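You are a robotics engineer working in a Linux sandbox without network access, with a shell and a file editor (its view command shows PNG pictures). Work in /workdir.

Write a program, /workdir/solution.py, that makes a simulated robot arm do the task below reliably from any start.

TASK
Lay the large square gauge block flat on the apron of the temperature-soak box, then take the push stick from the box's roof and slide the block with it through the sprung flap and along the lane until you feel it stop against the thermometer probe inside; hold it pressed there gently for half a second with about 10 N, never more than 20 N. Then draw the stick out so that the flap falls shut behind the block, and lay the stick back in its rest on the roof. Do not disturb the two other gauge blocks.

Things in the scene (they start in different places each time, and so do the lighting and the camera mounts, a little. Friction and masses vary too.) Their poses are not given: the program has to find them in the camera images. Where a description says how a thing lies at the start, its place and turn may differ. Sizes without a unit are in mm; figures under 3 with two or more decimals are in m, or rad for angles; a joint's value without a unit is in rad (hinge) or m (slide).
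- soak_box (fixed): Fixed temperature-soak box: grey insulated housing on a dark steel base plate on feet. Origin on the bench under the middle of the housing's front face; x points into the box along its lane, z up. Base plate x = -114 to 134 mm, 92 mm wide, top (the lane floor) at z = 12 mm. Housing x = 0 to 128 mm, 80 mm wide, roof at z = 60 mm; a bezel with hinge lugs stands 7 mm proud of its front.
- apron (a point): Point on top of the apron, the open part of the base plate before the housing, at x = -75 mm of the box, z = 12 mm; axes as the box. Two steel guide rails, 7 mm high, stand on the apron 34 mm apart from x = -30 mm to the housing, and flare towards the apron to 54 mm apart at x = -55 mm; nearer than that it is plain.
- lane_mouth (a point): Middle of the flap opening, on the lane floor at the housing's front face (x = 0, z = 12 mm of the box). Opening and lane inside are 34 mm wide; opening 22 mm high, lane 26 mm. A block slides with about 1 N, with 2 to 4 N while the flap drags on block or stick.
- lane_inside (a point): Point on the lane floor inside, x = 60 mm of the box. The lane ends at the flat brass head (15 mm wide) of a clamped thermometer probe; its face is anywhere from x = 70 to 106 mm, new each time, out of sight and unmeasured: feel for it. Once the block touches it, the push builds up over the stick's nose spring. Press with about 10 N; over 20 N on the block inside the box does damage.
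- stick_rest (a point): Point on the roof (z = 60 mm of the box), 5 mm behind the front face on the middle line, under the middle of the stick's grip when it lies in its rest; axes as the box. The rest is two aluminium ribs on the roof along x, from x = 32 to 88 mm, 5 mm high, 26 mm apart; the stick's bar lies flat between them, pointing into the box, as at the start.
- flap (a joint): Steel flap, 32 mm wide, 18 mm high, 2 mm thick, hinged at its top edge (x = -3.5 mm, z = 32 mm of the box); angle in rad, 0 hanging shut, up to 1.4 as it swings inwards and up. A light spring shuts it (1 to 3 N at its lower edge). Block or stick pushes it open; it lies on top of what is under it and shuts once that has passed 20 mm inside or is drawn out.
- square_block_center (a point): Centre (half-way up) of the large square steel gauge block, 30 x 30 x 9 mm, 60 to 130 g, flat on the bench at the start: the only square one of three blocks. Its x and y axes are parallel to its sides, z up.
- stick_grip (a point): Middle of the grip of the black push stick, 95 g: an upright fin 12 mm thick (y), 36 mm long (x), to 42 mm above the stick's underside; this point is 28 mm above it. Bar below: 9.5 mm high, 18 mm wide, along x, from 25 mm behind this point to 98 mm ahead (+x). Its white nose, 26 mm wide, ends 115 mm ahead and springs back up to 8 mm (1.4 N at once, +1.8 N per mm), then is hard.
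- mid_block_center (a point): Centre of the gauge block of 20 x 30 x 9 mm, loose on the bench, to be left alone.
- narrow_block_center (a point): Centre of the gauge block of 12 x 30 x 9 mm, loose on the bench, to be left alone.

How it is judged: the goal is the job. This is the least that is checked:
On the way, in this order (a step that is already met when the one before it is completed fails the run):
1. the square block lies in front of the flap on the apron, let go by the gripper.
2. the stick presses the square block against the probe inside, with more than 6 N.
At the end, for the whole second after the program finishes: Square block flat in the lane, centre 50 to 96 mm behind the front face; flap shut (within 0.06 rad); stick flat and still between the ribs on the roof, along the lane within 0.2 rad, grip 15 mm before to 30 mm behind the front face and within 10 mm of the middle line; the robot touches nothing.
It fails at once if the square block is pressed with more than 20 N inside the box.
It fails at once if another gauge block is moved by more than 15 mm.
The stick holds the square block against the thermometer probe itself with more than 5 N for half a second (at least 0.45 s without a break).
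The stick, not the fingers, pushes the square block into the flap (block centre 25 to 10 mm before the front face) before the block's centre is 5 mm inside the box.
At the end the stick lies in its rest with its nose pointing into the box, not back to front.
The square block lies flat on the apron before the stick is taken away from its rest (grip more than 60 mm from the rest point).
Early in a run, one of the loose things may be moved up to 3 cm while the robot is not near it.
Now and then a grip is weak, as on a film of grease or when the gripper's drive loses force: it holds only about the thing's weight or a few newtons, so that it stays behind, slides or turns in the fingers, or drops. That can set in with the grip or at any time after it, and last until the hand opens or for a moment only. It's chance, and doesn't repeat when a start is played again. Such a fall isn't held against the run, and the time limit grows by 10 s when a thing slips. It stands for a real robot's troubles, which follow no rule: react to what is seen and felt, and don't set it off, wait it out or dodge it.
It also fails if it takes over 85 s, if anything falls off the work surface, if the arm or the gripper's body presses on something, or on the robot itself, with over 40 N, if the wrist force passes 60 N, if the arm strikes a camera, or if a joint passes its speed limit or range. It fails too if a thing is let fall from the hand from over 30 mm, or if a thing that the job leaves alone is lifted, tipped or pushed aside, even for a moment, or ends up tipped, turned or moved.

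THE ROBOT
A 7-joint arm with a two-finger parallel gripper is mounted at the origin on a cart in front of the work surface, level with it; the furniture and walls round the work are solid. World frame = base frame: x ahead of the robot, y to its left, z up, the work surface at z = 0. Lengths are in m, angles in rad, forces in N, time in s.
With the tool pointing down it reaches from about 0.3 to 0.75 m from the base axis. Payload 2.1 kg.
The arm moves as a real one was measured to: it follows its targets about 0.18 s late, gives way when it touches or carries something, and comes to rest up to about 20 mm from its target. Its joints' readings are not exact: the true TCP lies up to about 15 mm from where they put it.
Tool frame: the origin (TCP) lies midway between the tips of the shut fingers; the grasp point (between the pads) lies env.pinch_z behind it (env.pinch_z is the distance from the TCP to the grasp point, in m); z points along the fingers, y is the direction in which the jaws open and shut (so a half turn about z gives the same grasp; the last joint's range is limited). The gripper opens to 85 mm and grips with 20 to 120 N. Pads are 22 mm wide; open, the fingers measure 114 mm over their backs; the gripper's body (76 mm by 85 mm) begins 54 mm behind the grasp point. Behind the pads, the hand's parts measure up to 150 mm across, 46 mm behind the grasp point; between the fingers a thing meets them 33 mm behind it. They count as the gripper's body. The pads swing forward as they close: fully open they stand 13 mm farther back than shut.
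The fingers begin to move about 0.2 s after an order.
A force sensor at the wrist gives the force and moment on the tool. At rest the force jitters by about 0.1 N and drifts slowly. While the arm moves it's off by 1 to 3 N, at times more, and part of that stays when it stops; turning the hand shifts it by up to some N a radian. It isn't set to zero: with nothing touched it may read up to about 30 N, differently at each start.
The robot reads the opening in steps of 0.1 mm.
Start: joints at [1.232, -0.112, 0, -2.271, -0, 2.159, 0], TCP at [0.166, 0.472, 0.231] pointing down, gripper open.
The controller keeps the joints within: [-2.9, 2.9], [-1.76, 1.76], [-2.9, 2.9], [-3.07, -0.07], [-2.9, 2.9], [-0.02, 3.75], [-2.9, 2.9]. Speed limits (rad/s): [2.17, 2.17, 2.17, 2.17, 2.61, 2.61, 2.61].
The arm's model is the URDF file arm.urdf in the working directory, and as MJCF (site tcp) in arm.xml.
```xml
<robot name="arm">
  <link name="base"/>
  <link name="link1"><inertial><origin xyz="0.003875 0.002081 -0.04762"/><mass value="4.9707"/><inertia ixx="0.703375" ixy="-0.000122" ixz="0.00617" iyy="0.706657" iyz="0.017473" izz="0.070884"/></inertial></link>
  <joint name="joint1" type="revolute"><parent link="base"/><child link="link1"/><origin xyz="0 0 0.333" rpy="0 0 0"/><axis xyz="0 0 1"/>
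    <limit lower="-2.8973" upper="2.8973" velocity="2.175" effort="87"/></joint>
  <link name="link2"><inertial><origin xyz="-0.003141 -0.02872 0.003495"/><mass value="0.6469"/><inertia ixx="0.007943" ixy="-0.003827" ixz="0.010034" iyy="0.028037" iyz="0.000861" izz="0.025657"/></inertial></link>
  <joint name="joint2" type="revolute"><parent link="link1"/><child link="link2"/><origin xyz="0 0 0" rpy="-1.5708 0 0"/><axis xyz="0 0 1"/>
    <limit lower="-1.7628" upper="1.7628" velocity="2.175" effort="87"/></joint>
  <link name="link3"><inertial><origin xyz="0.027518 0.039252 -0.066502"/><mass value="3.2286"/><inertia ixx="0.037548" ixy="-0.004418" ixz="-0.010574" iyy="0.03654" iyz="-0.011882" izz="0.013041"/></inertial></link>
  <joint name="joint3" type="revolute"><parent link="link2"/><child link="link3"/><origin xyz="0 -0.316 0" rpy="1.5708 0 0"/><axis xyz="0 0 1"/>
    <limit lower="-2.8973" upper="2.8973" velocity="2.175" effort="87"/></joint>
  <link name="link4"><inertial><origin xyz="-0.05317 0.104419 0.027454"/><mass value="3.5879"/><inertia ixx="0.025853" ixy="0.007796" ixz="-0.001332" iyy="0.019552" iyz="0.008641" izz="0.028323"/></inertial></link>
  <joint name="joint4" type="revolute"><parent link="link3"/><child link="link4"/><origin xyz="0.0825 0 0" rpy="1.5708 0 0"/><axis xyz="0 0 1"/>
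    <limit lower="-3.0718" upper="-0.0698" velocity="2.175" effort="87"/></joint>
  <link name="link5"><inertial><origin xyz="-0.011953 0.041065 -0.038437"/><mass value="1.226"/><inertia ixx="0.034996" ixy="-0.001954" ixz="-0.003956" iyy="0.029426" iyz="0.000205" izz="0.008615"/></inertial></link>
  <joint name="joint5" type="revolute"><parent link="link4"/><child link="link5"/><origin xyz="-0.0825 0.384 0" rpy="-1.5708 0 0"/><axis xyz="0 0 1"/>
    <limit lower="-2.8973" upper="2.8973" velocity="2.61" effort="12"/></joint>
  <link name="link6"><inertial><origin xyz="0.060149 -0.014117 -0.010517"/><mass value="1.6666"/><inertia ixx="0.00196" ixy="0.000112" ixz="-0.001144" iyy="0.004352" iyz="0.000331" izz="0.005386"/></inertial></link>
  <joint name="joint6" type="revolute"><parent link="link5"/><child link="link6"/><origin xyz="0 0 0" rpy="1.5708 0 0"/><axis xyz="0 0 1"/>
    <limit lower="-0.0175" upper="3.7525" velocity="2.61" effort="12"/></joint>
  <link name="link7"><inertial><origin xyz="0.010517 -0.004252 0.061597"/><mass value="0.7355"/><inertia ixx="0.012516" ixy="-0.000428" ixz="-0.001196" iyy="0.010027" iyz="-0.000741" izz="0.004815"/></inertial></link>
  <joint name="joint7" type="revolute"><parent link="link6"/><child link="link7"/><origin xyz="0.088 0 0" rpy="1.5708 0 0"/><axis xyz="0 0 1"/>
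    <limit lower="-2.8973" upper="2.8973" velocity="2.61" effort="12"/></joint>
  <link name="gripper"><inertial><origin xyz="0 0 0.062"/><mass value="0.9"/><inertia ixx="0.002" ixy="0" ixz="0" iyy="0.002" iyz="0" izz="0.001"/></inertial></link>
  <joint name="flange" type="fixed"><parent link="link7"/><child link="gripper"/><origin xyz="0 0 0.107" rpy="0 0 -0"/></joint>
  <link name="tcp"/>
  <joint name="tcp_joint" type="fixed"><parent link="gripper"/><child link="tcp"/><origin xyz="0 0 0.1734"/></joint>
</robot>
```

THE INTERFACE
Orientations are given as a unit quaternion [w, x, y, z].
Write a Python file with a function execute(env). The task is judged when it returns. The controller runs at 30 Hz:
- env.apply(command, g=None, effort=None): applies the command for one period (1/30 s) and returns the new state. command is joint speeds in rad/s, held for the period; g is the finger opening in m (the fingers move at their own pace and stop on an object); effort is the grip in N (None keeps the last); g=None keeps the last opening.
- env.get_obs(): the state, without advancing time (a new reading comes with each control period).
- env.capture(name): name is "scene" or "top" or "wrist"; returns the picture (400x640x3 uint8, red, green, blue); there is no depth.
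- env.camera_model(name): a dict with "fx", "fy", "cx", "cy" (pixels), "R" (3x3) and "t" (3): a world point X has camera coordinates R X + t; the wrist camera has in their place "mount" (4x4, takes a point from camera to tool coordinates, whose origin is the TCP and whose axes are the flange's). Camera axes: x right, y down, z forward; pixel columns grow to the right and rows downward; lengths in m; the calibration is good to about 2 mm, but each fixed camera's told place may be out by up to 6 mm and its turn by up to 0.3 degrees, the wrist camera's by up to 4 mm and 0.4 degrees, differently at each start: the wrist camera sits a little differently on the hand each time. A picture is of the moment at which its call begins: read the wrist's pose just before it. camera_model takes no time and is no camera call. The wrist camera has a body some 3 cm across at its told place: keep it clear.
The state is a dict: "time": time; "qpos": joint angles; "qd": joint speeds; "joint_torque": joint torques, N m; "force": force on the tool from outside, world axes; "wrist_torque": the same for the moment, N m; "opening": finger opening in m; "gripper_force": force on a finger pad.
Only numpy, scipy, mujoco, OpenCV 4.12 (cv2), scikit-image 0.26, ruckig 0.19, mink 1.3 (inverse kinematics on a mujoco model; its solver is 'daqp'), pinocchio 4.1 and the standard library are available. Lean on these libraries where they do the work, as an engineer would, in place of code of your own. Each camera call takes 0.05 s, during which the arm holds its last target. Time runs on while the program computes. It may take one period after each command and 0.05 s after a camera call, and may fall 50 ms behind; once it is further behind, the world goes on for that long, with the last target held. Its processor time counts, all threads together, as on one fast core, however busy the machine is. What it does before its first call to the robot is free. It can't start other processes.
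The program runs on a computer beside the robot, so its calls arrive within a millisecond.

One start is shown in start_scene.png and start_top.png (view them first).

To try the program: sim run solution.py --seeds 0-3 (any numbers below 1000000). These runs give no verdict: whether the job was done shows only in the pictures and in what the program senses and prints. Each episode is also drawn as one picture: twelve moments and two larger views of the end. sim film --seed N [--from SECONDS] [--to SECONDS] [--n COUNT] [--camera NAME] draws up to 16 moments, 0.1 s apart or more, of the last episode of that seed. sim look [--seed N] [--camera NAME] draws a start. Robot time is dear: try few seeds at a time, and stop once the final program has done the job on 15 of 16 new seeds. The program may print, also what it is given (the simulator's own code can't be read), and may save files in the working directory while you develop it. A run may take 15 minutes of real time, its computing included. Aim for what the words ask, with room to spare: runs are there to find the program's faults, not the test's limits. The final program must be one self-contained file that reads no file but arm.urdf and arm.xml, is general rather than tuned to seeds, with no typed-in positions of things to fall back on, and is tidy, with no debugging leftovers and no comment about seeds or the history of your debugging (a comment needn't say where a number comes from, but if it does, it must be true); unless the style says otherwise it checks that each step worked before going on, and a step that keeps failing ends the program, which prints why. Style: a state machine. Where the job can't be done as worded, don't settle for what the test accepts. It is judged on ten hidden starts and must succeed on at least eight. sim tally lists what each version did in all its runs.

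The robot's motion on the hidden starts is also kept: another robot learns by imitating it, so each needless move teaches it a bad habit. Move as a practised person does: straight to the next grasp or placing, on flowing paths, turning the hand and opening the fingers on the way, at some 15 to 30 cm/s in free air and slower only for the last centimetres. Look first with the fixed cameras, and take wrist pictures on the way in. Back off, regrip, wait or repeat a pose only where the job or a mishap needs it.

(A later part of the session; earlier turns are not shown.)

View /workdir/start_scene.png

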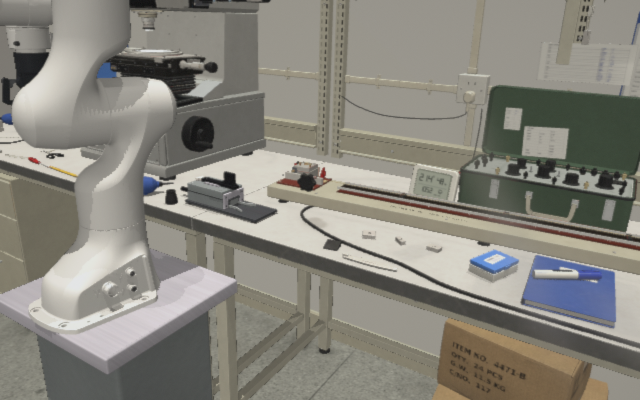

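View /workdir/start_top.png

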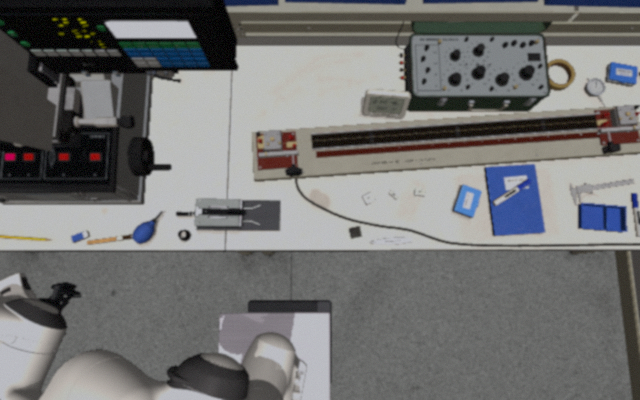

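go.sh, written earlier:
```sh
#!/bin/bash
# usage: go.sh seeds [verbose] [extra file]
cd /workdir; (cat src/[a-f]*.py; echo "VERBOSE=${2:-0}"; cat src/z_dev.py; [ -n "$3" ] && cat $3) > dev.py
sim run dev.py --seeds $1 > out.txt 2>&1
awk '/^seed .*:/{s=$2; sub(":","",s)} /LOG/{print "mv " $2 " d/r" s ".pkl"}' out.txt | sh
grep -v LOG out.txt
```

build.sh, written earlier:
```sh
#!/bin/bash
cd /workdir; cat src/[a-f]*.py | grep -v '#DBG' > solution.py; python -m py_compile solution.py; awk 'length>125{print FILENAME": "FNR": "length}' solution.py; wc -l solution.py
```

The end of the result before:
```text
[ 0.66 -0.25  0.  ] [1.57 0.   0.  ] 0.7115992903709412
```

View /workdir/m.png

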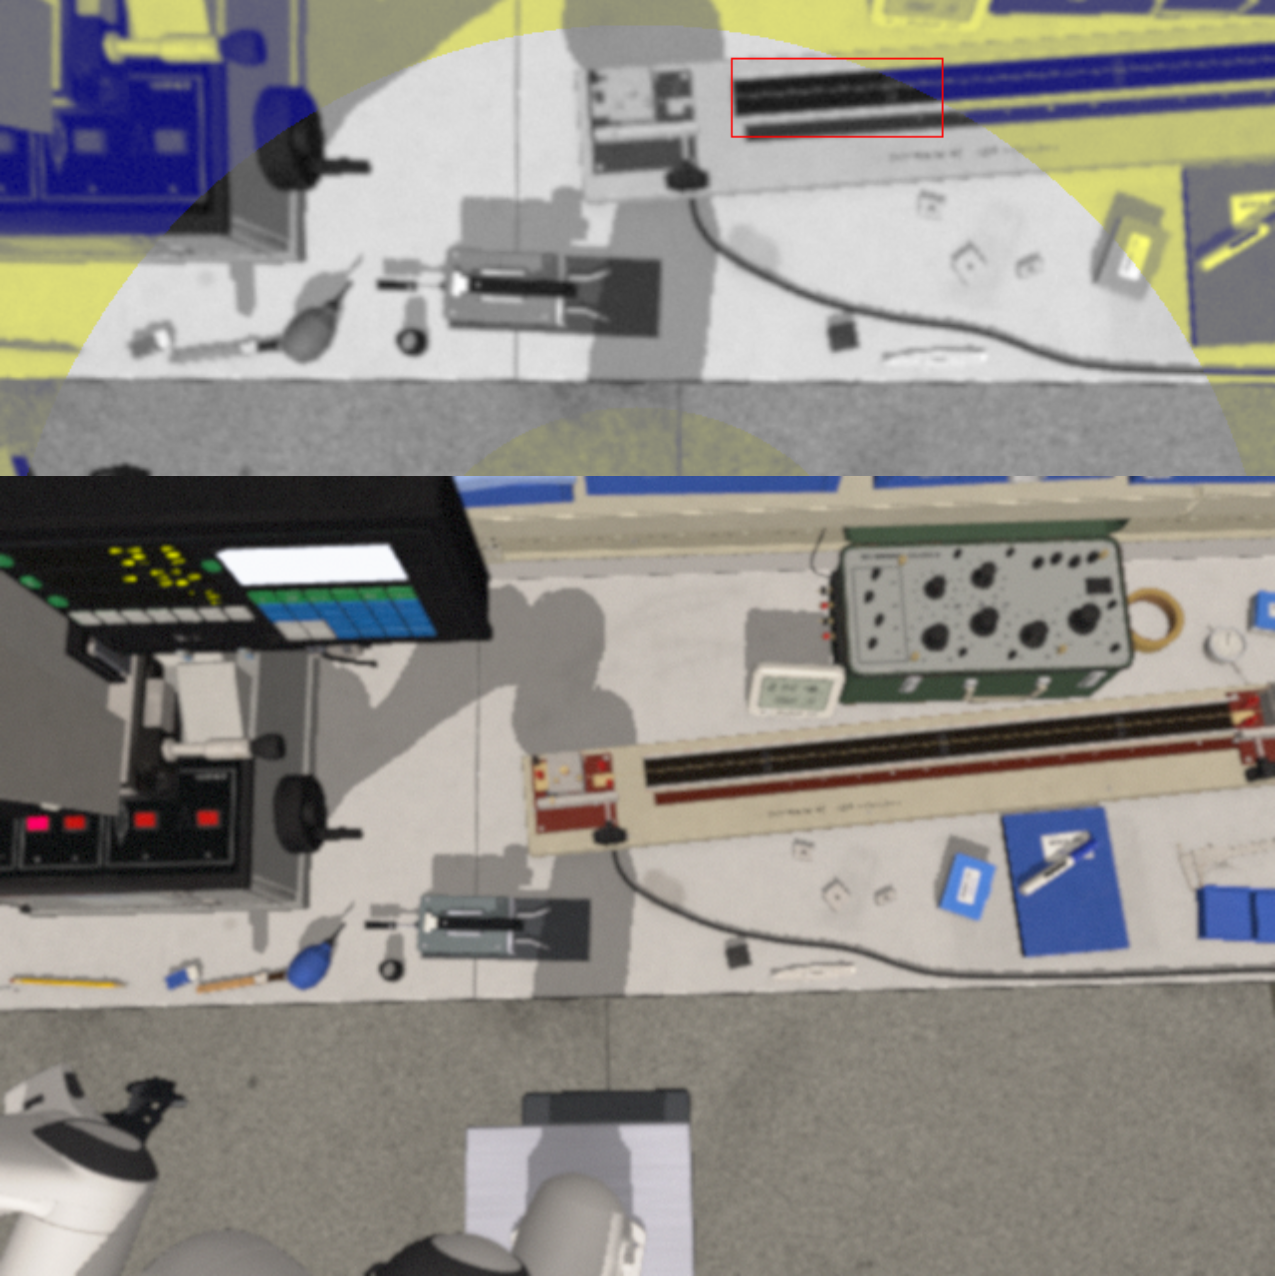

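```bash
cd /workdir; cat > e6.py <<'E'
from ed import sub
s=open('src/b_top.py').read()
a=s.index('def find_box'); b=s.index('def side_match')
s=s[:a]+'''def find_box(image, camera, bench):
    """Frames that may be the soak box's, likeliest first, as (merit, frame).

    Each point of a thin dark stripe is taken for the middle of the stick, at every turn. The box must then
    show all its contrasts; they are ratios across edges, so that shadows do not change them.
    """
    grey = np.log(image.mean(2).astype(np.float32) + 8)
    apron, roof = (blur(camera.rectify(grey, [*bench.corner[:2], z], bench.STEP, bench.SIZE), 1.2) for z in (FLOOR, ROOF))
    stripe = cv2.morphologyEx(roof, cv2.MORPH_BLACKHAT, np.ones((17, 17), np.uint8))
    cells = 2 * np.argwhere(((stripe > 0.3) & bench.in_reach)[::2, ::2])[:, ::-1]
    turns = np.array([frame(yaw=yaw) @ frame([-0.045, 0, 0]) for yaw in np.radians(np.arange(0, 360, 4))])
    if not len(cells):
        return []

    def brightness(level, xs, ys):
        points = np.array([[x * MM, y * MM, 0, 1] for x in xs for y in ys])
        steps = (turns @ points.T)[:, :2].transpose(0, 2, 1).reshape(-1, 2) / bench.STEP
        return sample(level, cells[:, None] + steps).reshape(len(cells), len(turns), -1)

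    along_apron, along_stick, across = (-105, -85, -65), (20, 50, 85), (-30, 0, 30)
    stick = brightness(roof, along_stick, [0])
    steps = [brightness(apron, [-120], across) - brightness(apron, [-108], across)]
    for side in (1, -1):
        steps.append(brightness(apron, along_apron, [53 * side]) - brightness(apron, along_apron, [39 * side]))
        steps.append(brightness(roof, along_stick, [27 * side]) - stick)
    steps = np.array([np.tanh(2 * step).mean(2) for step in steps])
    merit, found = (steps.min(0) + steps.mean(0)) / 2, []
    for _ in range(3):
        cell, turn = np.unravel_index(merit.argmax(), merit.shape)
        found.append((merit.max(), frame([*bench.place(cells[cell]), 0]) @ turns[turn]))
        merit[norm(cells - cells[cell], axis=1) * bench.STEP < 0.06] = -1
    return found


'''+s[b:]
open('src/b_top.py','w').write(s)
E
cp src/b_top.py b_old.py; python e6.py; for s in $(seq 200 259); do sim look --seed $s --camera top; done > lk.txt; tail -2 lk.txt; ls looks | wc -l
```

```text
picture: /workdir/pics/look_210.png
picture: /workdir/pics/look_211.png
144
```

```bash
cd /workdir; cat > v10.py <<'E'
from show import *
G={}; exec(open('src/a_head.py').read()+open('b_old.py').read(),G)
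c,l,p=pickle.load(open('d/p1.pkl','rb')); D=pickle.load(open('d/tops.pkl','rb'))
sets=[(i,Camera(c['top'],P)) for i,P in D]
for s in (111,9,3,5,6,7,35,66,44):
    cc,_,pp=load(s); sets.append((pp[0]['im'],Camera(cc['top'])))
n0=len(sets)
for f in open('lk.txt').read().split():
    if f.endswith('png'): im=cv2.imread(f)[...,::-1].copy(); sets.append((cv2.resize(im,(640,400),interpolation=cv2.INTER_AREA),Camera(c['top'])))
R=[];out=[]
for k,(im,cam) in enumerate(sets):
    b=BenchMap(im,cam,.009); t=time.process_time(); F=find_box(im,cam,b); t=time.process_time()-t; T0=G['find_box'](b)[0]; d=inv(T0)@F[0][1]
    R.append((F[0][0],F[1][0],d[0,3]*1e3,d[1,3]*1e3,angles(d)[0],t))
    if k>=n0-9:
        v=im[...,::-1].copy(); cv2.polylines(v,[np.rint(cam.project(carry(F[0][1],corners(PLATE)[[1,3,7,5]]))).astype(np.int32)],True,(0,0,255)); x,y=cam.project(F[0][1][:3,3]).astype(int); v=cv2.getRectSubPix(v,(120,70),(float(x),float(y))); out.append(cv2.resize(v,None,fx=2,fy=2))
R=np.array(R); print(np.percentile(R,[0,5,50,95,100],axis=0)); print([(i,r) for i,r in enumerate(R) if abs(r[2])>15 or abs(r[3])>10 or r[0]-r[1]<.15])
out+=[out[0]*0]*(-len(out)%8); cv2.imwrite('m.png',np.vstack([np.hstack(out[i:i+8]) for i in range(0,len(out),8)]))
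E
OMP_NUM_THREADS=1 python v10.py
```

View /workdir/m.png

```text
[[  0.74   0.38  -4.97  -7.64  -0.24   0.04]
 [  0.82   0.43  -2.97  -4.02  -0.07   0.05]
 [  0.89   0.56   1.03   1.48  -0.     0.08]
 [  0.93   0.64   5.04   7.17   0.07   0.1 ]
 [  0.94   0.71 369.68 233.57   0.09   0.13]]
[(72, array([  0.91,   0.56, 331.03, 233.57,  -0.03,   0.08])), (84, array([  0.89,   0.55, 369.68, 175.81,  -0.17,   0.09])), (139, array([  0.89,   0.51, 354.34, 164.89,  -0.24,   0.08]))]
```

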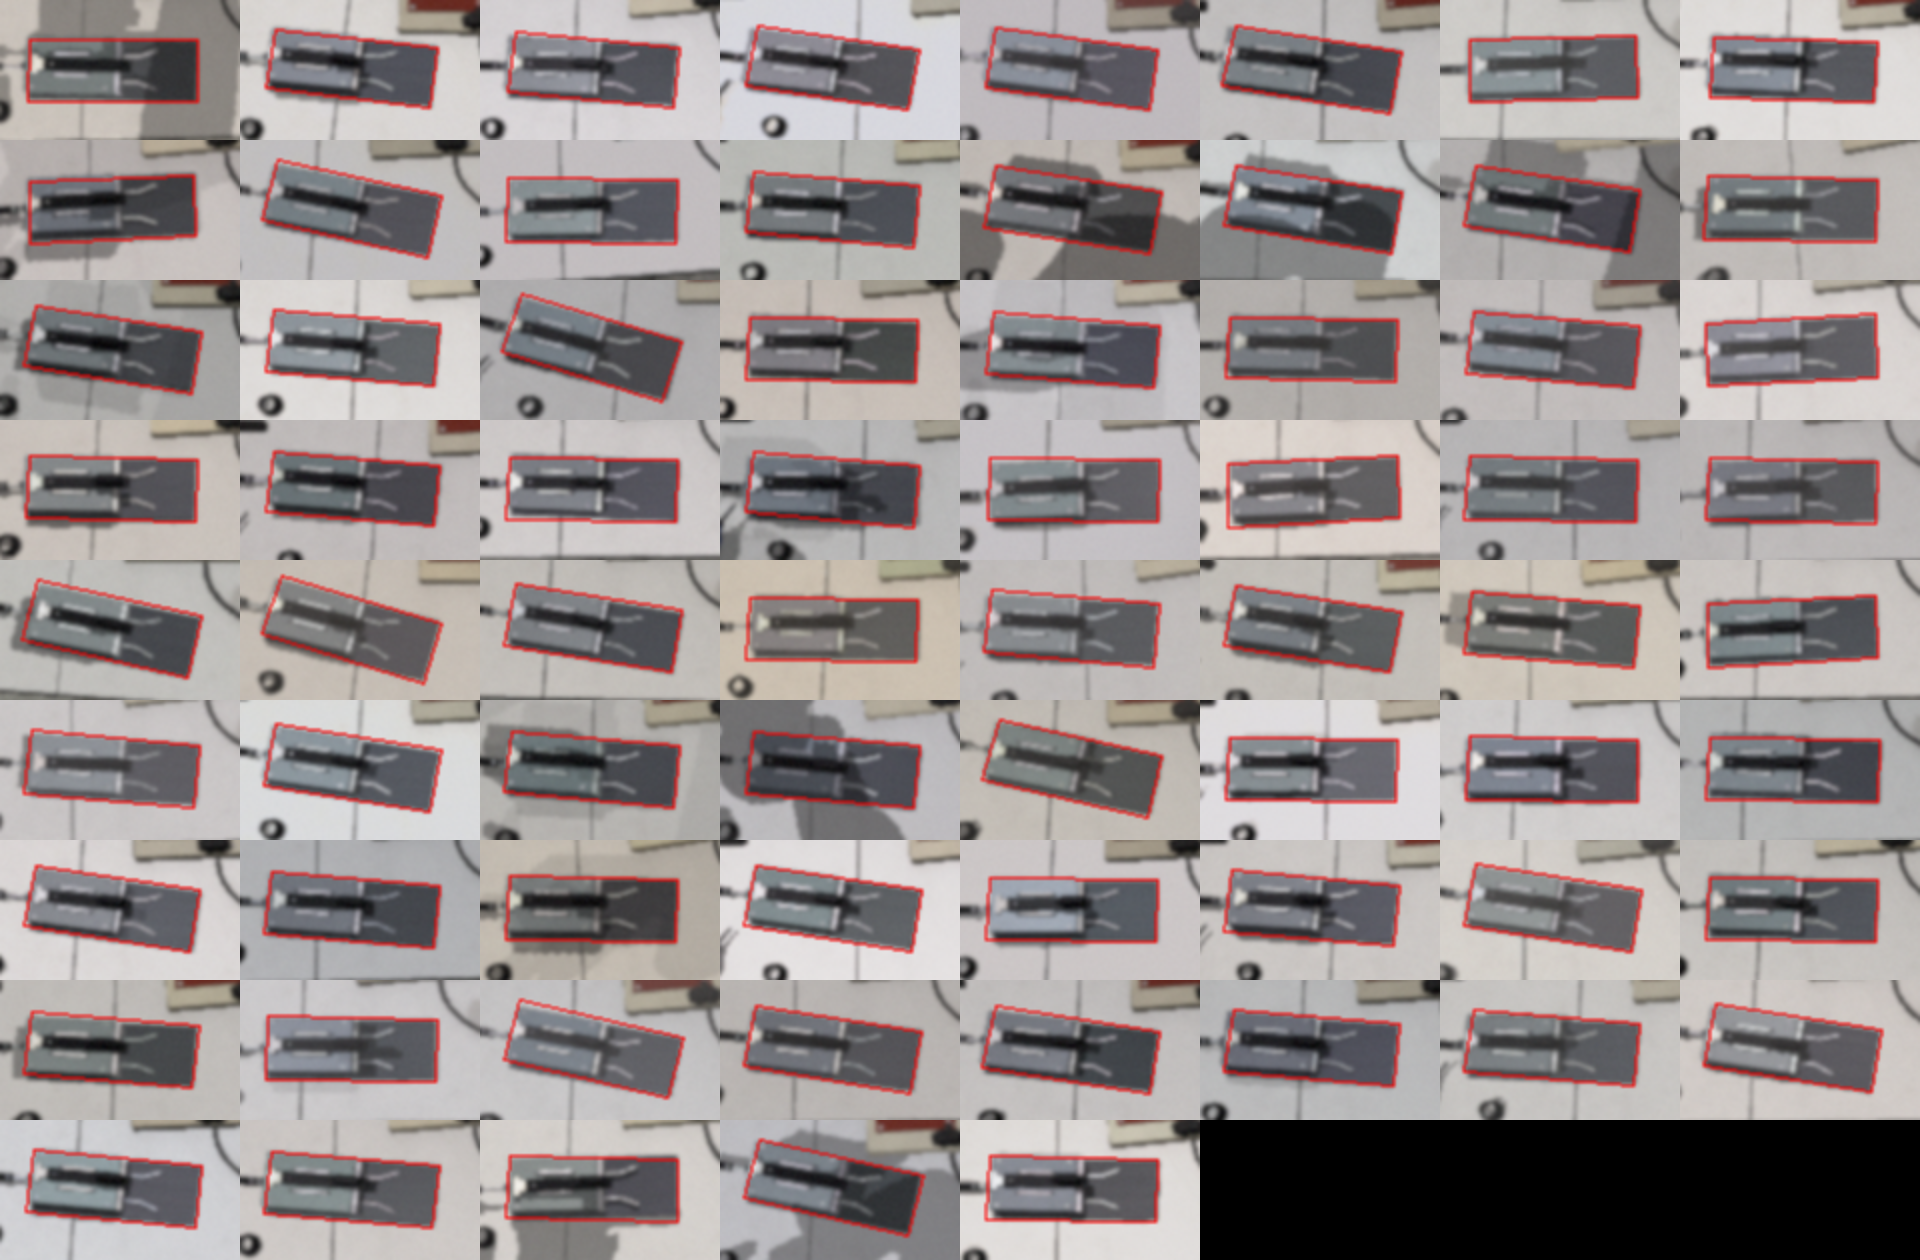

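```bash
cd /workdir; python - <<'E'
from ed import sub
sub('src/f_job.py',("""        self.bench = BenchMap(from_above, Camera(env.camera_model("top")), BLOCK_HEIGHT)
        box, quality = find_box(self.bench)
""","""        top = Camera(env.camera_model("top"))
        self.bench = BenchMap(from_above, top, BLOCK_HEIGHT)
        self.boxes = [box for merit, box in find_box(from_above, top, self.bench) if merit > 0.55]
"""),("if quality < 0.4 or not self.candidates:","if not (self.boxes and self.candidates):"),
("""        scene.put("box", box, [0.007, 0.007, 0, 0, 0, 0.05])
""","""        self.expect_box(self.boxes[0])
"""),
("""    def see_box(self, shot):""","""    def expect_box(self, box):
        self.scene.put("box", box, [0.007, 0.007, 0, 0, 0, 0.05])
        self.scene.put("stick", box @ frame([REST_X, 0, ROOF + GRIP_HEIGHT]), np.zeros(6))

    def see_box(self, shot):"""),
("None, None, None, (0.09, 0.03))\n        elif","None, None, None, (0.12, 0.03))\n        elif"),
("self.bench, self.candidates, self.box_seen_at = None, [], None","self.bench, self.boxes, self.candidates, self.box_seen_at = None, [], [], None"),
("""        self.follow(0.6)
        return "approach_block"
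""",'''        if self.box_seen_at is None:
            raise Mishap("the box was not made out in passing")
        self.follow(0.6)
        return "approach_block"

    def search_box(self):
        """Stop over each place where the box may be, until a wrist picture shows it."""
        for box in self.boxes:
            self.expect_box(box)
            self.arm.go(self.pose_of(box @ frame([-0.05, 0, 0.17])), 0.22, 0.5)
            self.follow()
            if self.see_box(self.shoot()):
                return "search_block"
        raise Mishap("the box was not found")
'''),
("""        if self.box_seen_at is None:
            raise Mishap("the box was not found in the wrist pictures")
""",""),
('''{"survey": "survey",
                "fly_to_block": "search_block", "approach''','''{"survey": "survey", "fly_to_block": "search_box", "search_box": "search_box",
                "approach'''),
('"place_block": "place_block",','"place_block": "retry_lift", "retry_lift": "retry_lift",'),
("""        arm.go(self.withdrawn(CLUTTER_HEIGHT + 4 * MM if hemmed_in else self.CARRY_HEIGHT), 0.13, 0.3)
""","""        way_out = self.way_out() if hemmed_in else np.zeros(3)
        if way_out.any():
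            arm.go(arm.goal + np.r_[way_out + 3 * MM * UP, 0, 0, 0], 0.09, 0.25)
        arm.go(self.withdrawn(CLUTTER_HEIGHT + 4 * MM if hemmed_in else self.CARRY_HEIGHT), 0.13, 0.3, 0.2)
"""),
("""    def back_away(self):""",'''    def way_out(self):
        """The shortest level move after which the gripped block can be lifted past the clutter; often none."""
        block = self.scene.world("block", self.arm.q)
        rim = carry(block, np.array([[x, y, 0] for x, y in ((15, 15), (11, 28)) for x in (x, -x) for y in (y, -y)]) * MM)
        moves = np.array([[way * np.cos(a), way * np.sin(a), 0]
                          for way in np.arange(0, 0.04, 0.005) for a in np.arange(16) * np.pi / 8])
        points = rim * [1, 1, 0] + OVERHANG_HEIGHT * UP + moves[:, None]
        cost = 0.2 * norm(moves, axis=1) + np.maximum(self.wanted_room + 2 * MM - self.room_round(points).min(1), 0)
        for other in self.others.values():
            cost += np.maximum(26 * MM - norm(points[..., :2] - other[:2, 3], axis=2).min(1), 0)
        return moves[cost.argmin()]

    def back_away(self):'''),
("""    def leave_block(self):""",'''    def retry_lift(self):
        """Give the thing that was in the way a wider berth."""
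        self.wanted_room += 8 * MM
        return "place_block"

    def leave_block(self):'''),
("""        if way_out.any():
""","""        print("   way out", way_out / MM)  #DBG
        if way_out.any():
"""))
sub('src/f_job.py',("""        rim = carry(block, np.array([[x, y, 0] for x, y in ((15, 15), (11, 28)) for x in (x, -x) for y in (y, -y)]) * MM)
""","""        rim = carry(block, np.vstack([corners(BLOCK), corners(np.array([[-11, -28, 0], [11, 28, 0]]) * MM)]))
"""))
E
cat > v11.py <<'E'
from show import *
for s in (9,3,5,6,7,35,66,44,4,8,20,45,70,61,15,1):
    c,l,p=load(s); cam=Camera(c['top']); T=find_box(p[0]['im'],cam,BenchMap(p[0]['im'],cam,.009))[0][1]; d=inv(l[-1][4])@T; print(s,d[:2,3]*1e3,'%.3f'%angles(d)[0],end=' | ')
E
OMP_NUM_THREADS=1 python v11.py; echo; ./go.sh 111,113 | grep -v "labels\|plain\|hold\|held\|drag"
```

```text
9 [ 5.98 -2.19] -0.006 | 3 [-6.75  0.98] -0.040 | 5 [0.37 1.64] -0.031 | 6 [0.46 2.88] 0.019 | 7 [3.56 0.31] -0.018 | 35 [1.55 4.76] 0.011 | 66 [1.35 8.74] 0.027 | 44 [6.83 5.37] 0.024 | 4 [1.78 7.47] 0.015 | 8 [0.64 1.98] -0.010 | 20 [-2.42  1.53] -0.022 | 45 [ 2.48 -2.25] -0.009 | 70 [8.88 0.22] 0.018 | 61 [2.97 1.97] 0.010 | 15 [ 2.72 10.19] 0.026 | 1 [8.53 8.68] 0.014 | 
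seed 111: ran (25.02 s, 0.31 s of it while the program computed)
  peaks (forces smoothed over 0.04 s; joint_speed as a share of its limit): {'wrist_N': 10.84, 'joint_speed': 0.41}
  printed:
      0.0 s  survey
      0.5 s  fly_to_block
      4.1 s  approach_block
       room [0.082 0.   ] [2.227 0.    0.    0.045 0.   ]
      4.7 s  grasp_block
       offset [0.699 0.141 5.232] 0.028272000000000002
      6.3 s  place_block
       way out [0. 0. 0.]
       touch -1.3259460775980751
      9.8 s  leave_block
       block in box [-76.217  -1.458  21.   ] 0.0027663329539988624
     10.2 s  take_stick
     11.6 s  grip_stick
     12.2 s  line_up
     14.2 s  push
     16.6 s  press
             pressed with 10.0 N, probe at about x = 97 mm
     19.3 s  draw_out
     20.3 s  lay_back
       touch -0.657881786130271
     22.9 s  leave_stick
       stick in box True [ 5.736 -0.271 88.   ] [ 0.001 -0.     0.   ]
    Done: the block is in the box and the stick is back in its rest.
seed 113: ran (25.25 s, 0.2 s of it while the program computed)
  peaks (forces smoothed over 0.04 s; joint_speed as a share of its limit): {'wrist_N': 10.86, 'joint_speed': 0.64}
  printed:
      0.0 s  survey
      0.4 s  fly_to_block
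      3.6 s  approach_block
       room [0.008 0.003] [3.153 0.15  0.004 0.045 0.   ]
      4.3 s  grasp_block
       offset [-4.588 -0.281  3.624] 0.028158000000000002
      6.1 s  place_block
       way out [-7.071  7.071  0.   ]
       touch -0.5205129832594815
     10.6 s  leave_block
       block in box [-77.155  -1.335  21.   ] -0.0035477742743221796
     10.9 s  take_stick
     12.3 s  grip_stick
     12.9 s  line_up
     15.0 s  push
     17.4 s  press
             pressed with 9.9 N, probe at about x = 86 mm
     19.6 s  draw_out
     20.5 s  lay_back
       touch -0.42621372062125185
     23.1 s  leave_stick
       stick in box True [ 5.807 -0.898 88.   ] [ 0.003 -0.     0.   ]
    Done: the block is in the box and the stick is back in its rest.
seed 111 drawn, picture: /workdir/pics/film_69_111.png
seed 113 drawn, picture: /workdir/pics/film_69_113.png
2 run
```

```bash
cd /workdir; cat > inj.py <<'E'
_fb = find_box
def find_box(*a):
    F = _fb(*a); return [(0.9, F[1][1]), F[0]]
E
./go.sh 116 0 inj.py | grep -v "labels\|plain\|hold\|held\|drag"; ./build.sh; grep -c "DBG\|debug" solution.py
```

```text
seed 116: ran (35.44 s, 0.17 s of it while the program computed)
  peaks (forces smoothed over 0.04 s; joint_speed as a share of its limit): {'wrist_N': 11.09, 'joint_speed': 0.51}
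  printed:
      0.0 s  survey
      0.4 s  fly_to_block
         fit 1.38 box False ('0.10', 79)
         fit 1.66 box False ('0.10', 73)
         fit 1.94 box False ('0.08', 84)
             the box was not made out in passing
      2.2 s  search_box
         fit 4.22 box False ('0.15', 79)
      6.1 s  search_block
       block in box [-451.269  -25.302    9.   ] 0.6627245553861423
      9.2 s  approach_block
       room [0.053 0.   ] [2.239 0.    0.    0.045 0.   ]
      9.9 s  grasp_block
       offset [ 1.45  -0.269  4.536] 0.028386
     11.5 s  place_block
       way out [0. 0. 0.]
       touch -1.9597362495417796
     15.0 s  leave_block
       block in box [-75.764  -1.594  21.   ] -0.005898421356086203
     15.3 s  take_stick
     16.7 s  grip_stick
     17.3 s  line_up
             the grip on the stick gave way
     19.7 s  set_down
       touch -2.800595664328262
     20.8 s  find_stick
       found [-217.164   -1.349   30.112] [ 0.005 -0.092 -0.008]
       found [-217.294   -1.398   30.079] [ 0.006 -0.097 -0.007]
     23.9 s  grip_stick
     24.5 s  push
     27.2 s  press
             pressed with 10.3 N, probe at about x = 89 mm
     29.7 s  draw_out
     30.7 s  lay_back
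       touch -0.6114084748395365
     33.3 s  leave_stick
       stick in box True [ 4.249 -1.536 88.   ] [-0.006  0.    -0.   ]
    Done: the block is in the box and the stick is back in its rest.
seed 116 drawn, picture: /workdir/pics/film_70_116.png
1 run
1870 solution.py
0
```

```bash
cd /workdir; cat > fin.sh <<'E'
sim run solution.py --seeds $1 > fin_$1.txt; cut -c1-160 fin_$1.txt | grep -v "drawn\|printed:\| s  \(survey\|fly_to\|place_block\|leave_block\|take_stick\|grip_stick\|line_up\|push\|press\|draw_out\|lay_back\|leave_stick\|grasp_block\|approach\)" | sed 's/(forces smoothed.*limit)//'
E
sh fin.sh 120-125
```

```text
seed 120: ran (25.27 s, 0.24 s of it while the program computed)
  peaks : {'wrist_N': 10.45, 'joint_speed': 0.56}
             pressed with 10.0 N, probe at about x = 89 mm
             the stick moved in the fingers
     20.3 s  recheck_hold
    Done: the block is in the box and the stick is back in its rest.
seed 121: ran (30.93 s, 0.27 s of it while the program computed)
  peaks : {'wrist_N': 11.1, 'joint_speed': 0.54}
             the grip on the stick gave way
     13.2 s  recheck_hold
     13.5 s  set_down
     14.6 s  find_stick
             pressed with 10.0 N, probe at about x = 91 mm
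    Done: the block is in the box and the stick is back in its rest.
seed 122: ran (25.26 s, 0.26 s of it while the program computed)
  peaks : {'wrist_N': 11.01, 'joint_speed': 0.5}
             pressed with 10.3 N, probe at about x = 98 mm
    Done: the block is in the box and the stick is back in its rest.
seed 123: ran (28.34 s, 0.31 s of it while the program computed)
  peaks : {'wrist_N': 10.76, 'joint_speed': 0.43}
             the square block is not where it was expected
      5.0 s  search_block
             pressed with 9.8 N, probe at about x = 75 mm
    Done: the block is in the box and the stick is back in its rest.
seed 124: ran (27.21 s, 0.29 s of it while the program computed)
  peaks : {'wrist_N': 10.46, 'joint_speed': 0.65}
             pressed with 9.7 N, probe at about x = 93 mm
    Done: the block is in the box and the stick is back in its rest.
seed 125: ran (23.9 s, 0.22 s of it while the program computed)
  peaks : {'wrist_N': 10.21, 'joint_speed': 0.57}
             pressed with 9.5 N, probe at about x = 72 mm
    Done: the block is in the box and the stick is back in its rest.
6 run
```

```bash
cd /workdir; sh fin.sh 126-130; sim film --seed 123 --from 3.5 --to 8.5 --n 8 --camera wrist
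```

View /workdir/pics/part_13_123.png

```text
seed 126: ran (23.71 s, 0.29 s of it while the program computed)
  peaks : {'wrist_N': 10.9, 'joint_speed': 0.52}
             pressed with 9.9 N, probe at about x = 74 mm
    Done: the block is in the box and the stick is back in its rest.
seed 127: ran (23.67 s, 0.28 s of it while the program computed)
  peaks : {'wrist_N': 11.02, 'joint_speed': 0.33}
             pressed with 10.0 N, probe at about x = 80 mm
    Done: the block is in the box and the stick is back in its rest.
seed 128: ran (36.68 s, 0.62 s of it while the program computed)
  peaks : {'wrist_N': 4.35, 'joint_speed': 0.54}
             the stick does not sit in the fingers as expected
     13.3 s  find_stick
             the stick was not found
     19.9 s  find_stick
             the stick was not found
     25.0 s  find_stick
             the stick was not found
     30.1 s  find_stick
             the stick was not found
    Stopped: find_stick failed 4 times; the last time, the stick was not found.
seed 129: ran (24.77 s, 0.33 s of it while the program computed)
  peaks : {'wrist_N': 10.91, 'joint_speed': 0.47}
             pressed with 10.0 N, probe at about x = 97 mm
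    Done: the block is in the box and the stick is back in its rest.
seed 130: ran (25.38 s, 0.2 s of it while the program computed)
  peaks : {'wrist_N': 10.64, 'joint_speed': 0.57}
             pressed with 9.9 N, probe at about x = 96 mm
    Done: the block is in the box and the stick is back in its rest.
5 run
picture: /workdir/pics/part_13_123.png
```

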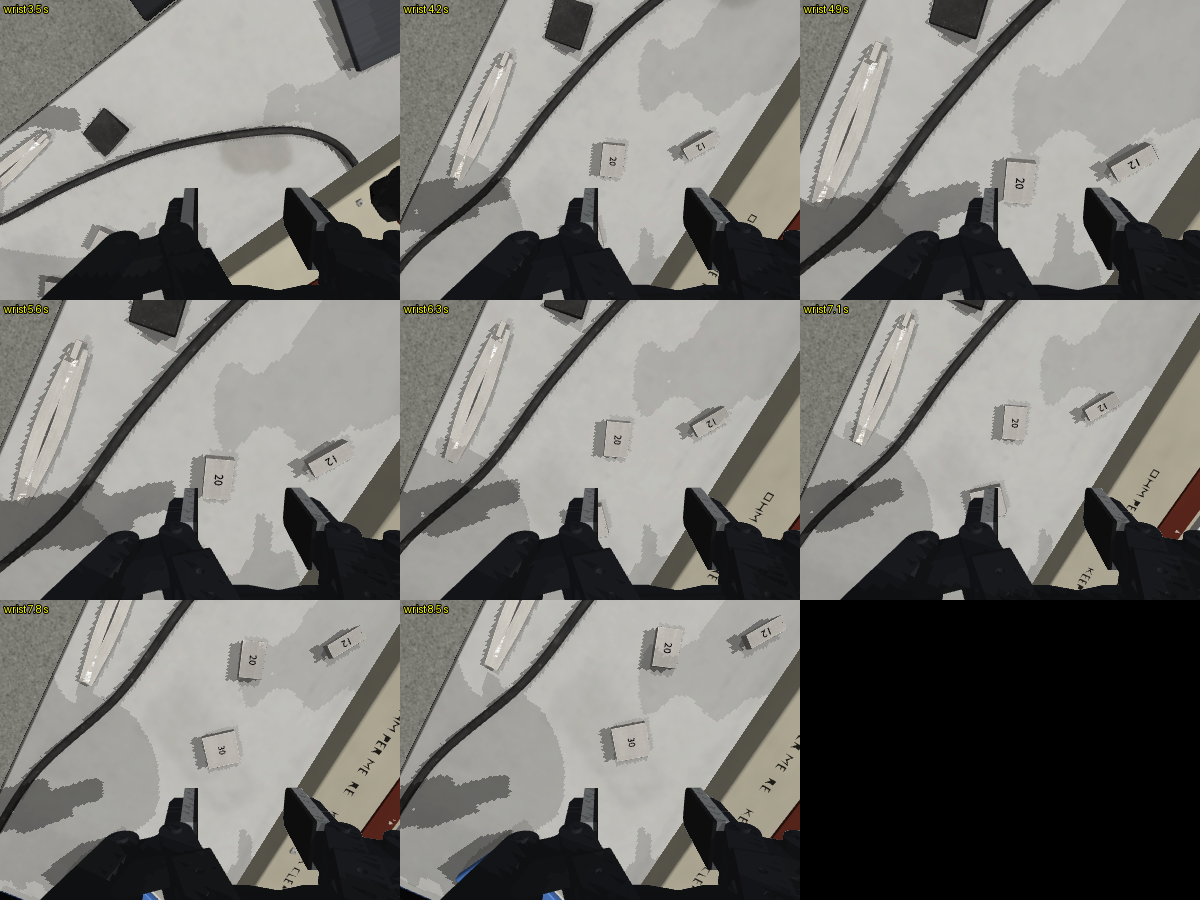

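```bash
cd /workdir; ./go.sh 128 1 | grep -v "labels\|plain" | sed -n 10,50p; OMP_NUM_THREADS=1 python -c "
from show import *
pics(128,11,22,x0=200,x1=560,S=1.4)"
```

View /workdir/m.png

```text
      4.2 s  approach_block
       room [0.035 0.   ] [3.795 0.    0.    0.045 0.   ]
      4.9 s  grasp_block
       offset [ 1.062 -0.626  5.027] 0.028272000000000002
      6.5 s  place_block
       way out [0. 0. 0.]
         fit 9.41 box True ('1.00', 34)
         fit 9.69 box True ('0.92', 50)
       touch -1.314993746756303
     10.9 s  leave_block
         fit 11.24 box True ('0.91', 35)
       block in box [-75.96   -1.104  21.   ] 0.007346929684323378
     11.3 s  take_stick
         fit 11.93 box True ('0.87', 30)
         fit 11.93 stick True ('1.00', 52)
         fit 12.21 box True ('0.89', 28)
         fit 12.21 stick True ('0.96', 71)
         fit 12.49 box True ('0.98', 44)
         fit 12.49 stick True ('0.97', 69)
     12.7 s  grip_stick
       held [-0.927  0.    15.634] [ 0.    -0.002  0.   ]
             the stick does not sit in the fingers as expected
     13.3 s  find_stick
         fit 14.93 box True ('0.98', 65)
         fit 14.93 stick False None
         fit 16.41 box True ('0.96', 95)
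         fit 16.41 stick False ('0.15', 26)
         fit 16.41 stick False None
         fit 16.41 stick False ('0.22', 36)
         fit 17.92 box True ('1.00', 44)
         fit 17.92 stick False None
         fit 19.83 box True ('0.96', 83)
         fit 19.83 stick False ('0.22', 18)
             the stick was not found
     19.9 s  find_stick
         fit 21.48 box True ('0.96', 94)
         fit 21.48 stick False None
         fit 21.48 stick False ('0.19', 27)
         fit 21.48 stick False ('0.12', 26)
         fit 21.48 stick False ('0.19', 36)
         fit 23.00 box True ('1.00', 45)
```

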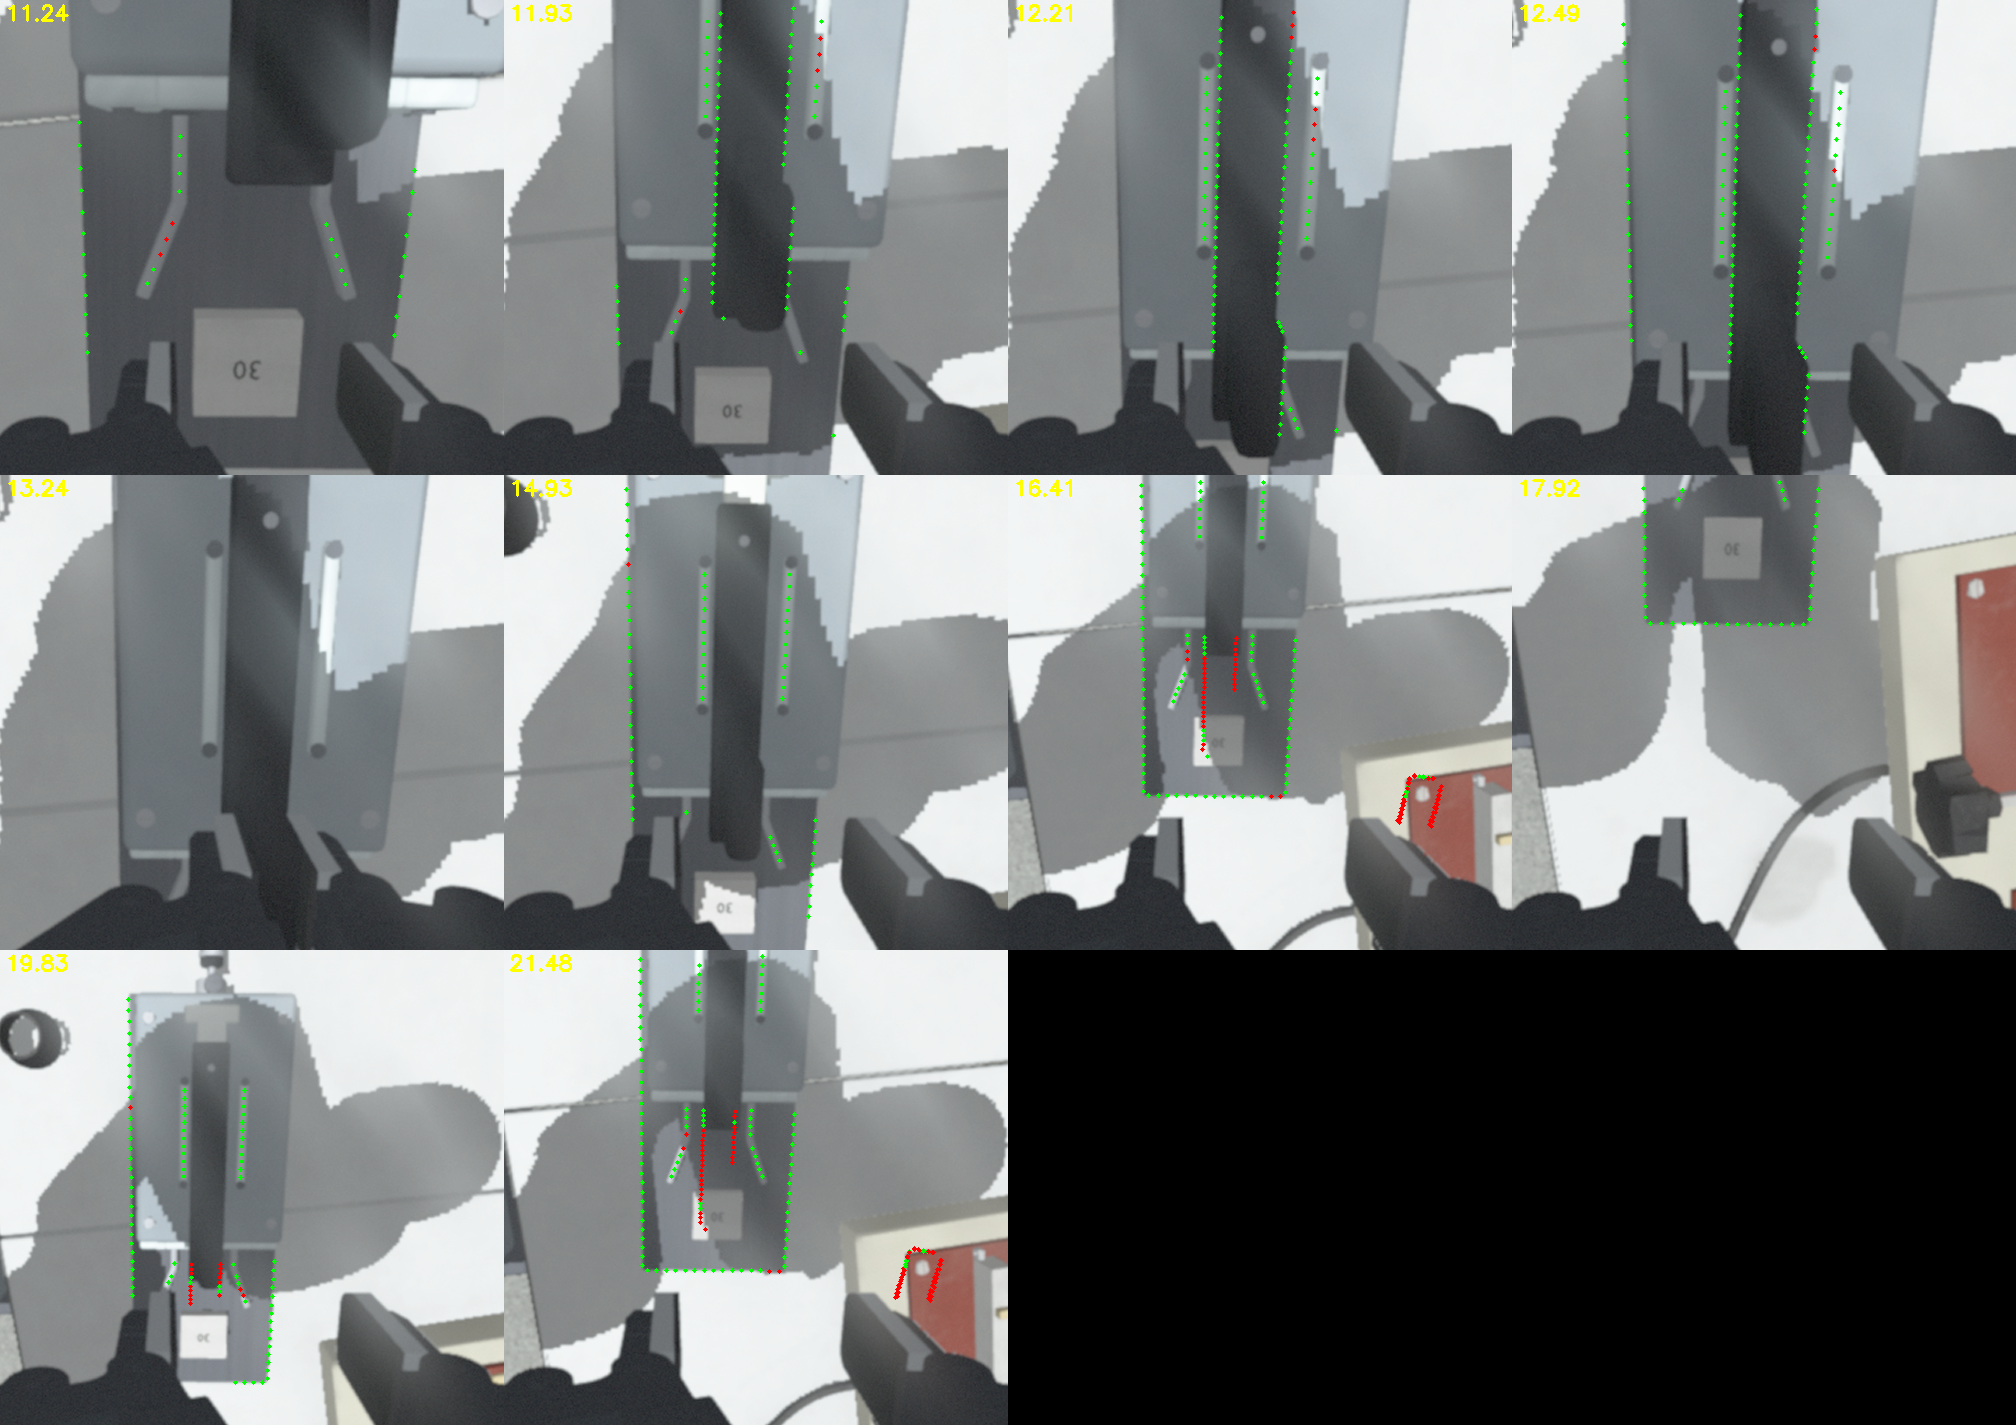

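```bash
cd /workdir; python - <<'E'
from ed import sub
sub('src/c_scene.py',("""        ratio = blur(patch, 0.4 * radius) / (ring + 6) * (norm(offsets, axis=2) <= reach)
        for col, row in peaks(ratio, int(2 * radius), 1.4):
""","""        ratio = (blur(patch, 0.4 * radius) + 20) / (ring + 20) * (norm(offsets, axis=2) <= reach)
        for col, row in peaks(ratio, int(2 * radius), 1.08):
"""))
sub('src/f_job.py',("""        dot = next(self.stick_dots(shot, 30 * MM), None)
        if dot is None:
            return None
        trial = self.scene.fork()
        trial.put("stick", self.hold, [5 * MM, 0.3 * MM, 4 * MM, 0.003, 0.12, 0.003], in_hand=True)
        trial.sight(shot, "stick", STICK_DOT[None], dot, 0.3)
        return (trial.pose["stick"], dot) if trial.fit(shot, "stick", reaches=(8, 4, 3)) else None
""","""        for dot in islice(self.stick_dots(shot, 30 * MM), 4):
            trial = self.scene.fork()
            trial.put("stick", self.hold, [5 * MM, 0.3 * MM, 4 * MM, 0.003, 0.12, 0.003], in_hand=True)
            if abs(dot[0] - self.expected_dot(shot)[0]) < 20:
                trial.sight(shot, "stick", STICK_DOT[None], dot, 0.3)
                if trial.fit(shot, "stick", reaches=(8, 4, 3)):
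                    return trial.pose["stick"], dot
        return None
"""),("0.25 if self.stick_fell else 0.05), 6)","0.25 if self.stick_fell else 0.05), 12)"))
sub('src/f_job.py',("""            trial = self.scene.fork()
            trial.put("stick", self.hold, [5 * MM, 0.3 * MM, 4 * MM, 0.003, 0.12, 0.003], in_hand=True)
            if abs(dot[0] - self.expected_dot(shot)[0]) < 20:
""","""            if abs(dot[0] - self.expected_dot(shot)[0]) < 20:
                trial = self.scene.fork()
                trial.put("stick", self.hold, [5 * MM, 0.3 * MM, 4 * MM, 0.003, 0.12, 0.003], in_hand=True)
"""))
E
cat > v12.py <<'E'
from show import *
import twr
_p=twr.peaks
def pk(s,r,l):
    c=_p(s,r,l); LAST[:]=[round(float(s[y,x]),2) for x,y in c[:5]]; return c
LAST=[]; twr.peaks=pk
exec(open('src/e_arm.py').read()+open('src/f_job.py').read())
for s in (128,9,3,5,6,7,116,113):
    c,l,p=load(s); r=[]
    for x in [x for x in p if 'stick' in x['in_hand']]:
        J=Job.__new__(Job); S=J.scene=Scene(c['wrist']); S.joints=x['joints']; S.pose=dict(x['pose']); S.in_hand=x['in_hand']
        sh=Shot(x['im'],x['o']); d=list(J.stick_dots(sh,.03)); e=J.expected_dot(sh)
        k=[i for i,q in enumerate(d) if norm(q-e)<6]; r.append((k[0],LAST[k[0]],len(d)) if k else ('-',LAST[:1]))
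    print(s,r[:22])
E
export OMP_NUM_THREADS=1; python v12.py; python v8.py 128 14 19; python v8.py 9 40.5 52.5 57.4; python v8.py 6 23;  python v8.py 3 18 22.7 31.2;  python v8.py 5 15.3
```

```text
128 [(0, 1.23, 1)]
9 [(0, 2.59, 1), (0, 2.58, 1), (0, 2.59, 1), (0, 2.57, 2), (0, 2.56, 3), (0, 2.67, 1), (0, 2.64, 2), (0, 2.5, 1), (0, 2.47, 1), (0, 2.46, 1), (0, 2.58, 1), (0, 2.71, 1), (0, 2.7, 1), ('-', [2.21]), ('-', [2.21]), (0, 2.63, 1), (0, 2.67, 1), (0, 2.65, 1), (0, 2.62, 1), (0, 2.54, 1), (0, 1.62, 1), (0, 2.54, 1)]
3 [(0, 2.32, 1), (0, 2.34, 1), (0, 2.33, 1), (0, 2.32, 1), (0, 2.32, 2), (0, 2.3, 1), (0, 2.3, 1), (0, 2.32, 2), (0, 2.31, 2), (0, 2.31, 1), (0, 2.28, 1), (0, 2.29, 1), (0, 2.31, 1), (0, 2.29, 1), (0, 2.31, 1), ('-', [2.11]), (0, 2.28, 1), (0, 2.29, 1), (0, 2.3, 1), ('-', [1.13]), ('-', [1.45]), ('-', [1.39])]
5 [(0, 2.41, 1), (0, 2.42, 1), (0, 2.5, 2), (0, 2.51, 1), (0, 2.44, 3), (0, 2.32, 2), ('-', [2.26]), (0, 2.41, 1), (0, 2.45, 1), (0, 2.45, 2), (0, 2.68, 1), (0, 2.92, 1), (0, 2.89, 1), (0, 2.61, 1), (0, 2.79, 2), (0, 2.76, 1), (0, 2.56, 1), (0, 2.42, 1), (0, 2.57, 1), (0, 2.68, 1), (0, 2.73, 1), ('-', [])]
6 [(0, 3.1, 1), (0, 3.12, 1), (0, 3.11, 1), (0, 3.12, 2), (0, 3.1, 3), (0, 3.11, 3), (0, 3.1, 3), (0, 3.09, 1), (0, 3.09, 1), (0, 3.11, 1), (0, 3.08, 1), (0, 3.07, 1), (0, 3.12, 1), (0, 3.09, 1), (0, 3.03, 1), ('-', []), (0, 3.05, 1), (0, 3.08, 1), (0, 3.11, 1), (0, 3.11, 2), (0, 3.11, 2), (0, 3.09, 2)]
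7 [(0, 2.62, 2), (0, 2.63, 2), ('-', [2.74]), (0, 2.6, 1), (0, 2.62, 1), (0, 2.62, 1), (0, 2.63, 1), (0, 2.64, 3), (0, 2.62, 4), (0, 2.63, 2), (0, 2.63, 1), (0, 2.63, 1), (0, 2.64, 1), (0, 2.63, 1), (0, 2.61, 1), (0, 2.63, 1), (0, 2.64, 1), (0, 2.62, 1), (0, 2.63, 1), (0, 2.64, 1), (0, 2.63, 1), (0, 2.64, 3)]
116 [(0, 2.95, 1), (0, 2.75, 1), (0, 3.12, 1), (0, 3.03, 1), (0, 3.06, 2), (0, 3.2, 1), (0, 3.26, 1), (0, 3.33, 1), (0, 3.35, 1), (0, 3.25, 1), (0, 3.28, 1), (0, 3.33, 1), (0, 3.32, 1), (0, 3.35, 1), (0, 3.33, 1), (0, 3.32, 1), (0, 3.33, 1), (0, 3.33, 1), (0, 3.31, 1), (0, 3.32, 1), (0, 3.32, 2), (0, 3.33, 4)]
113 [(0, 2.83, 1), (0, 2.82, 1), (0, 2.84, 1), (0, 2.83, 1), (0, 2.82, 2), (0, 2.82, 2), (0, 2.81, 2), (0, 2.83, 1), (0, 2.8, 1), (0, 2.8, 2), (0, 2.82, 1), (0, 2.8, 1), (0, 2.77, 1), (0, 2.8, 1), (0, 2.78, 1), ('-', []), (0, 2.81, 1), (0, 2.78, 1), (0, 2.77, 1), (0, 2.78, 1), (0, 2.83, 2), (0, 2.82, 2)]
14.925 box True exp [ 5.52  2.04 88.  ]
True [ 5.78  2.22 88.53] [ 0.   -0.02  0.  ] 0.9879518072289156 0.12644021
19.8333 box True exp [ 5.77  1.81 88.  ]
True [ 6.19  2.1  88.54] [ 0.   -0.01  0.01] 0.9444444444444444 0.11331119
42.375 box True exp [-153.63   -2.04   28.  ]
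True [-153.28   -0.33   40.24] [0.01 0.   0.01] 0.7580645161290323 0.061134999999999995
54.125 box True exp [-136.05   -0.16   40.  ]
True [-144.67   -8.69   40.36] [0.05 0.   0.01] 0.746268656716418 0.05941010999999996
59.3417 box True exp [-140.19   -4.92   40.  ]
True [-144.83   -7.27   40.35] [0.03 0.   0.01] 0.6515151515151515 0.04862885000000006
24.5833 box True exp [ 7.6  -1.03 88.  ]
True [-179.09   -0.88   31.19] [-0.   -0.12 -0.  ] 0.9649122807017544 0.07209756
19.7333 box True exp [-62.59  -0.27  40.  ]
True [-99.84  -0.88  40.  ] [ 0.02  0.   -0.  ] 1.0 0.26178876999999995
24.3833 box True exp [-69.6   -0.27  40.  ]
True [-99.26  -0.85  40.18] [ 0.02 -0.   -0.01] 0.9827586206896551 0.06121063999999998
32.9667 box True exp [-132.95   -1.59   40.  ]
True [-73.97  -1.11  40.  ] [ 0.01  0.   -0.  ] 0.85 0.2706689
16.8167 box True exp [-217.34    0.87   40.  ]
True [-179.66   -9.13   31.2 ] [ 0.19 -0.14  0.  ] 1.0 0.07932217999999996
<string>:416: RuntimeWarning: divide by zero encountered in divide
<string>:416: RuntimeWarning: invalid value encountered in divide
```

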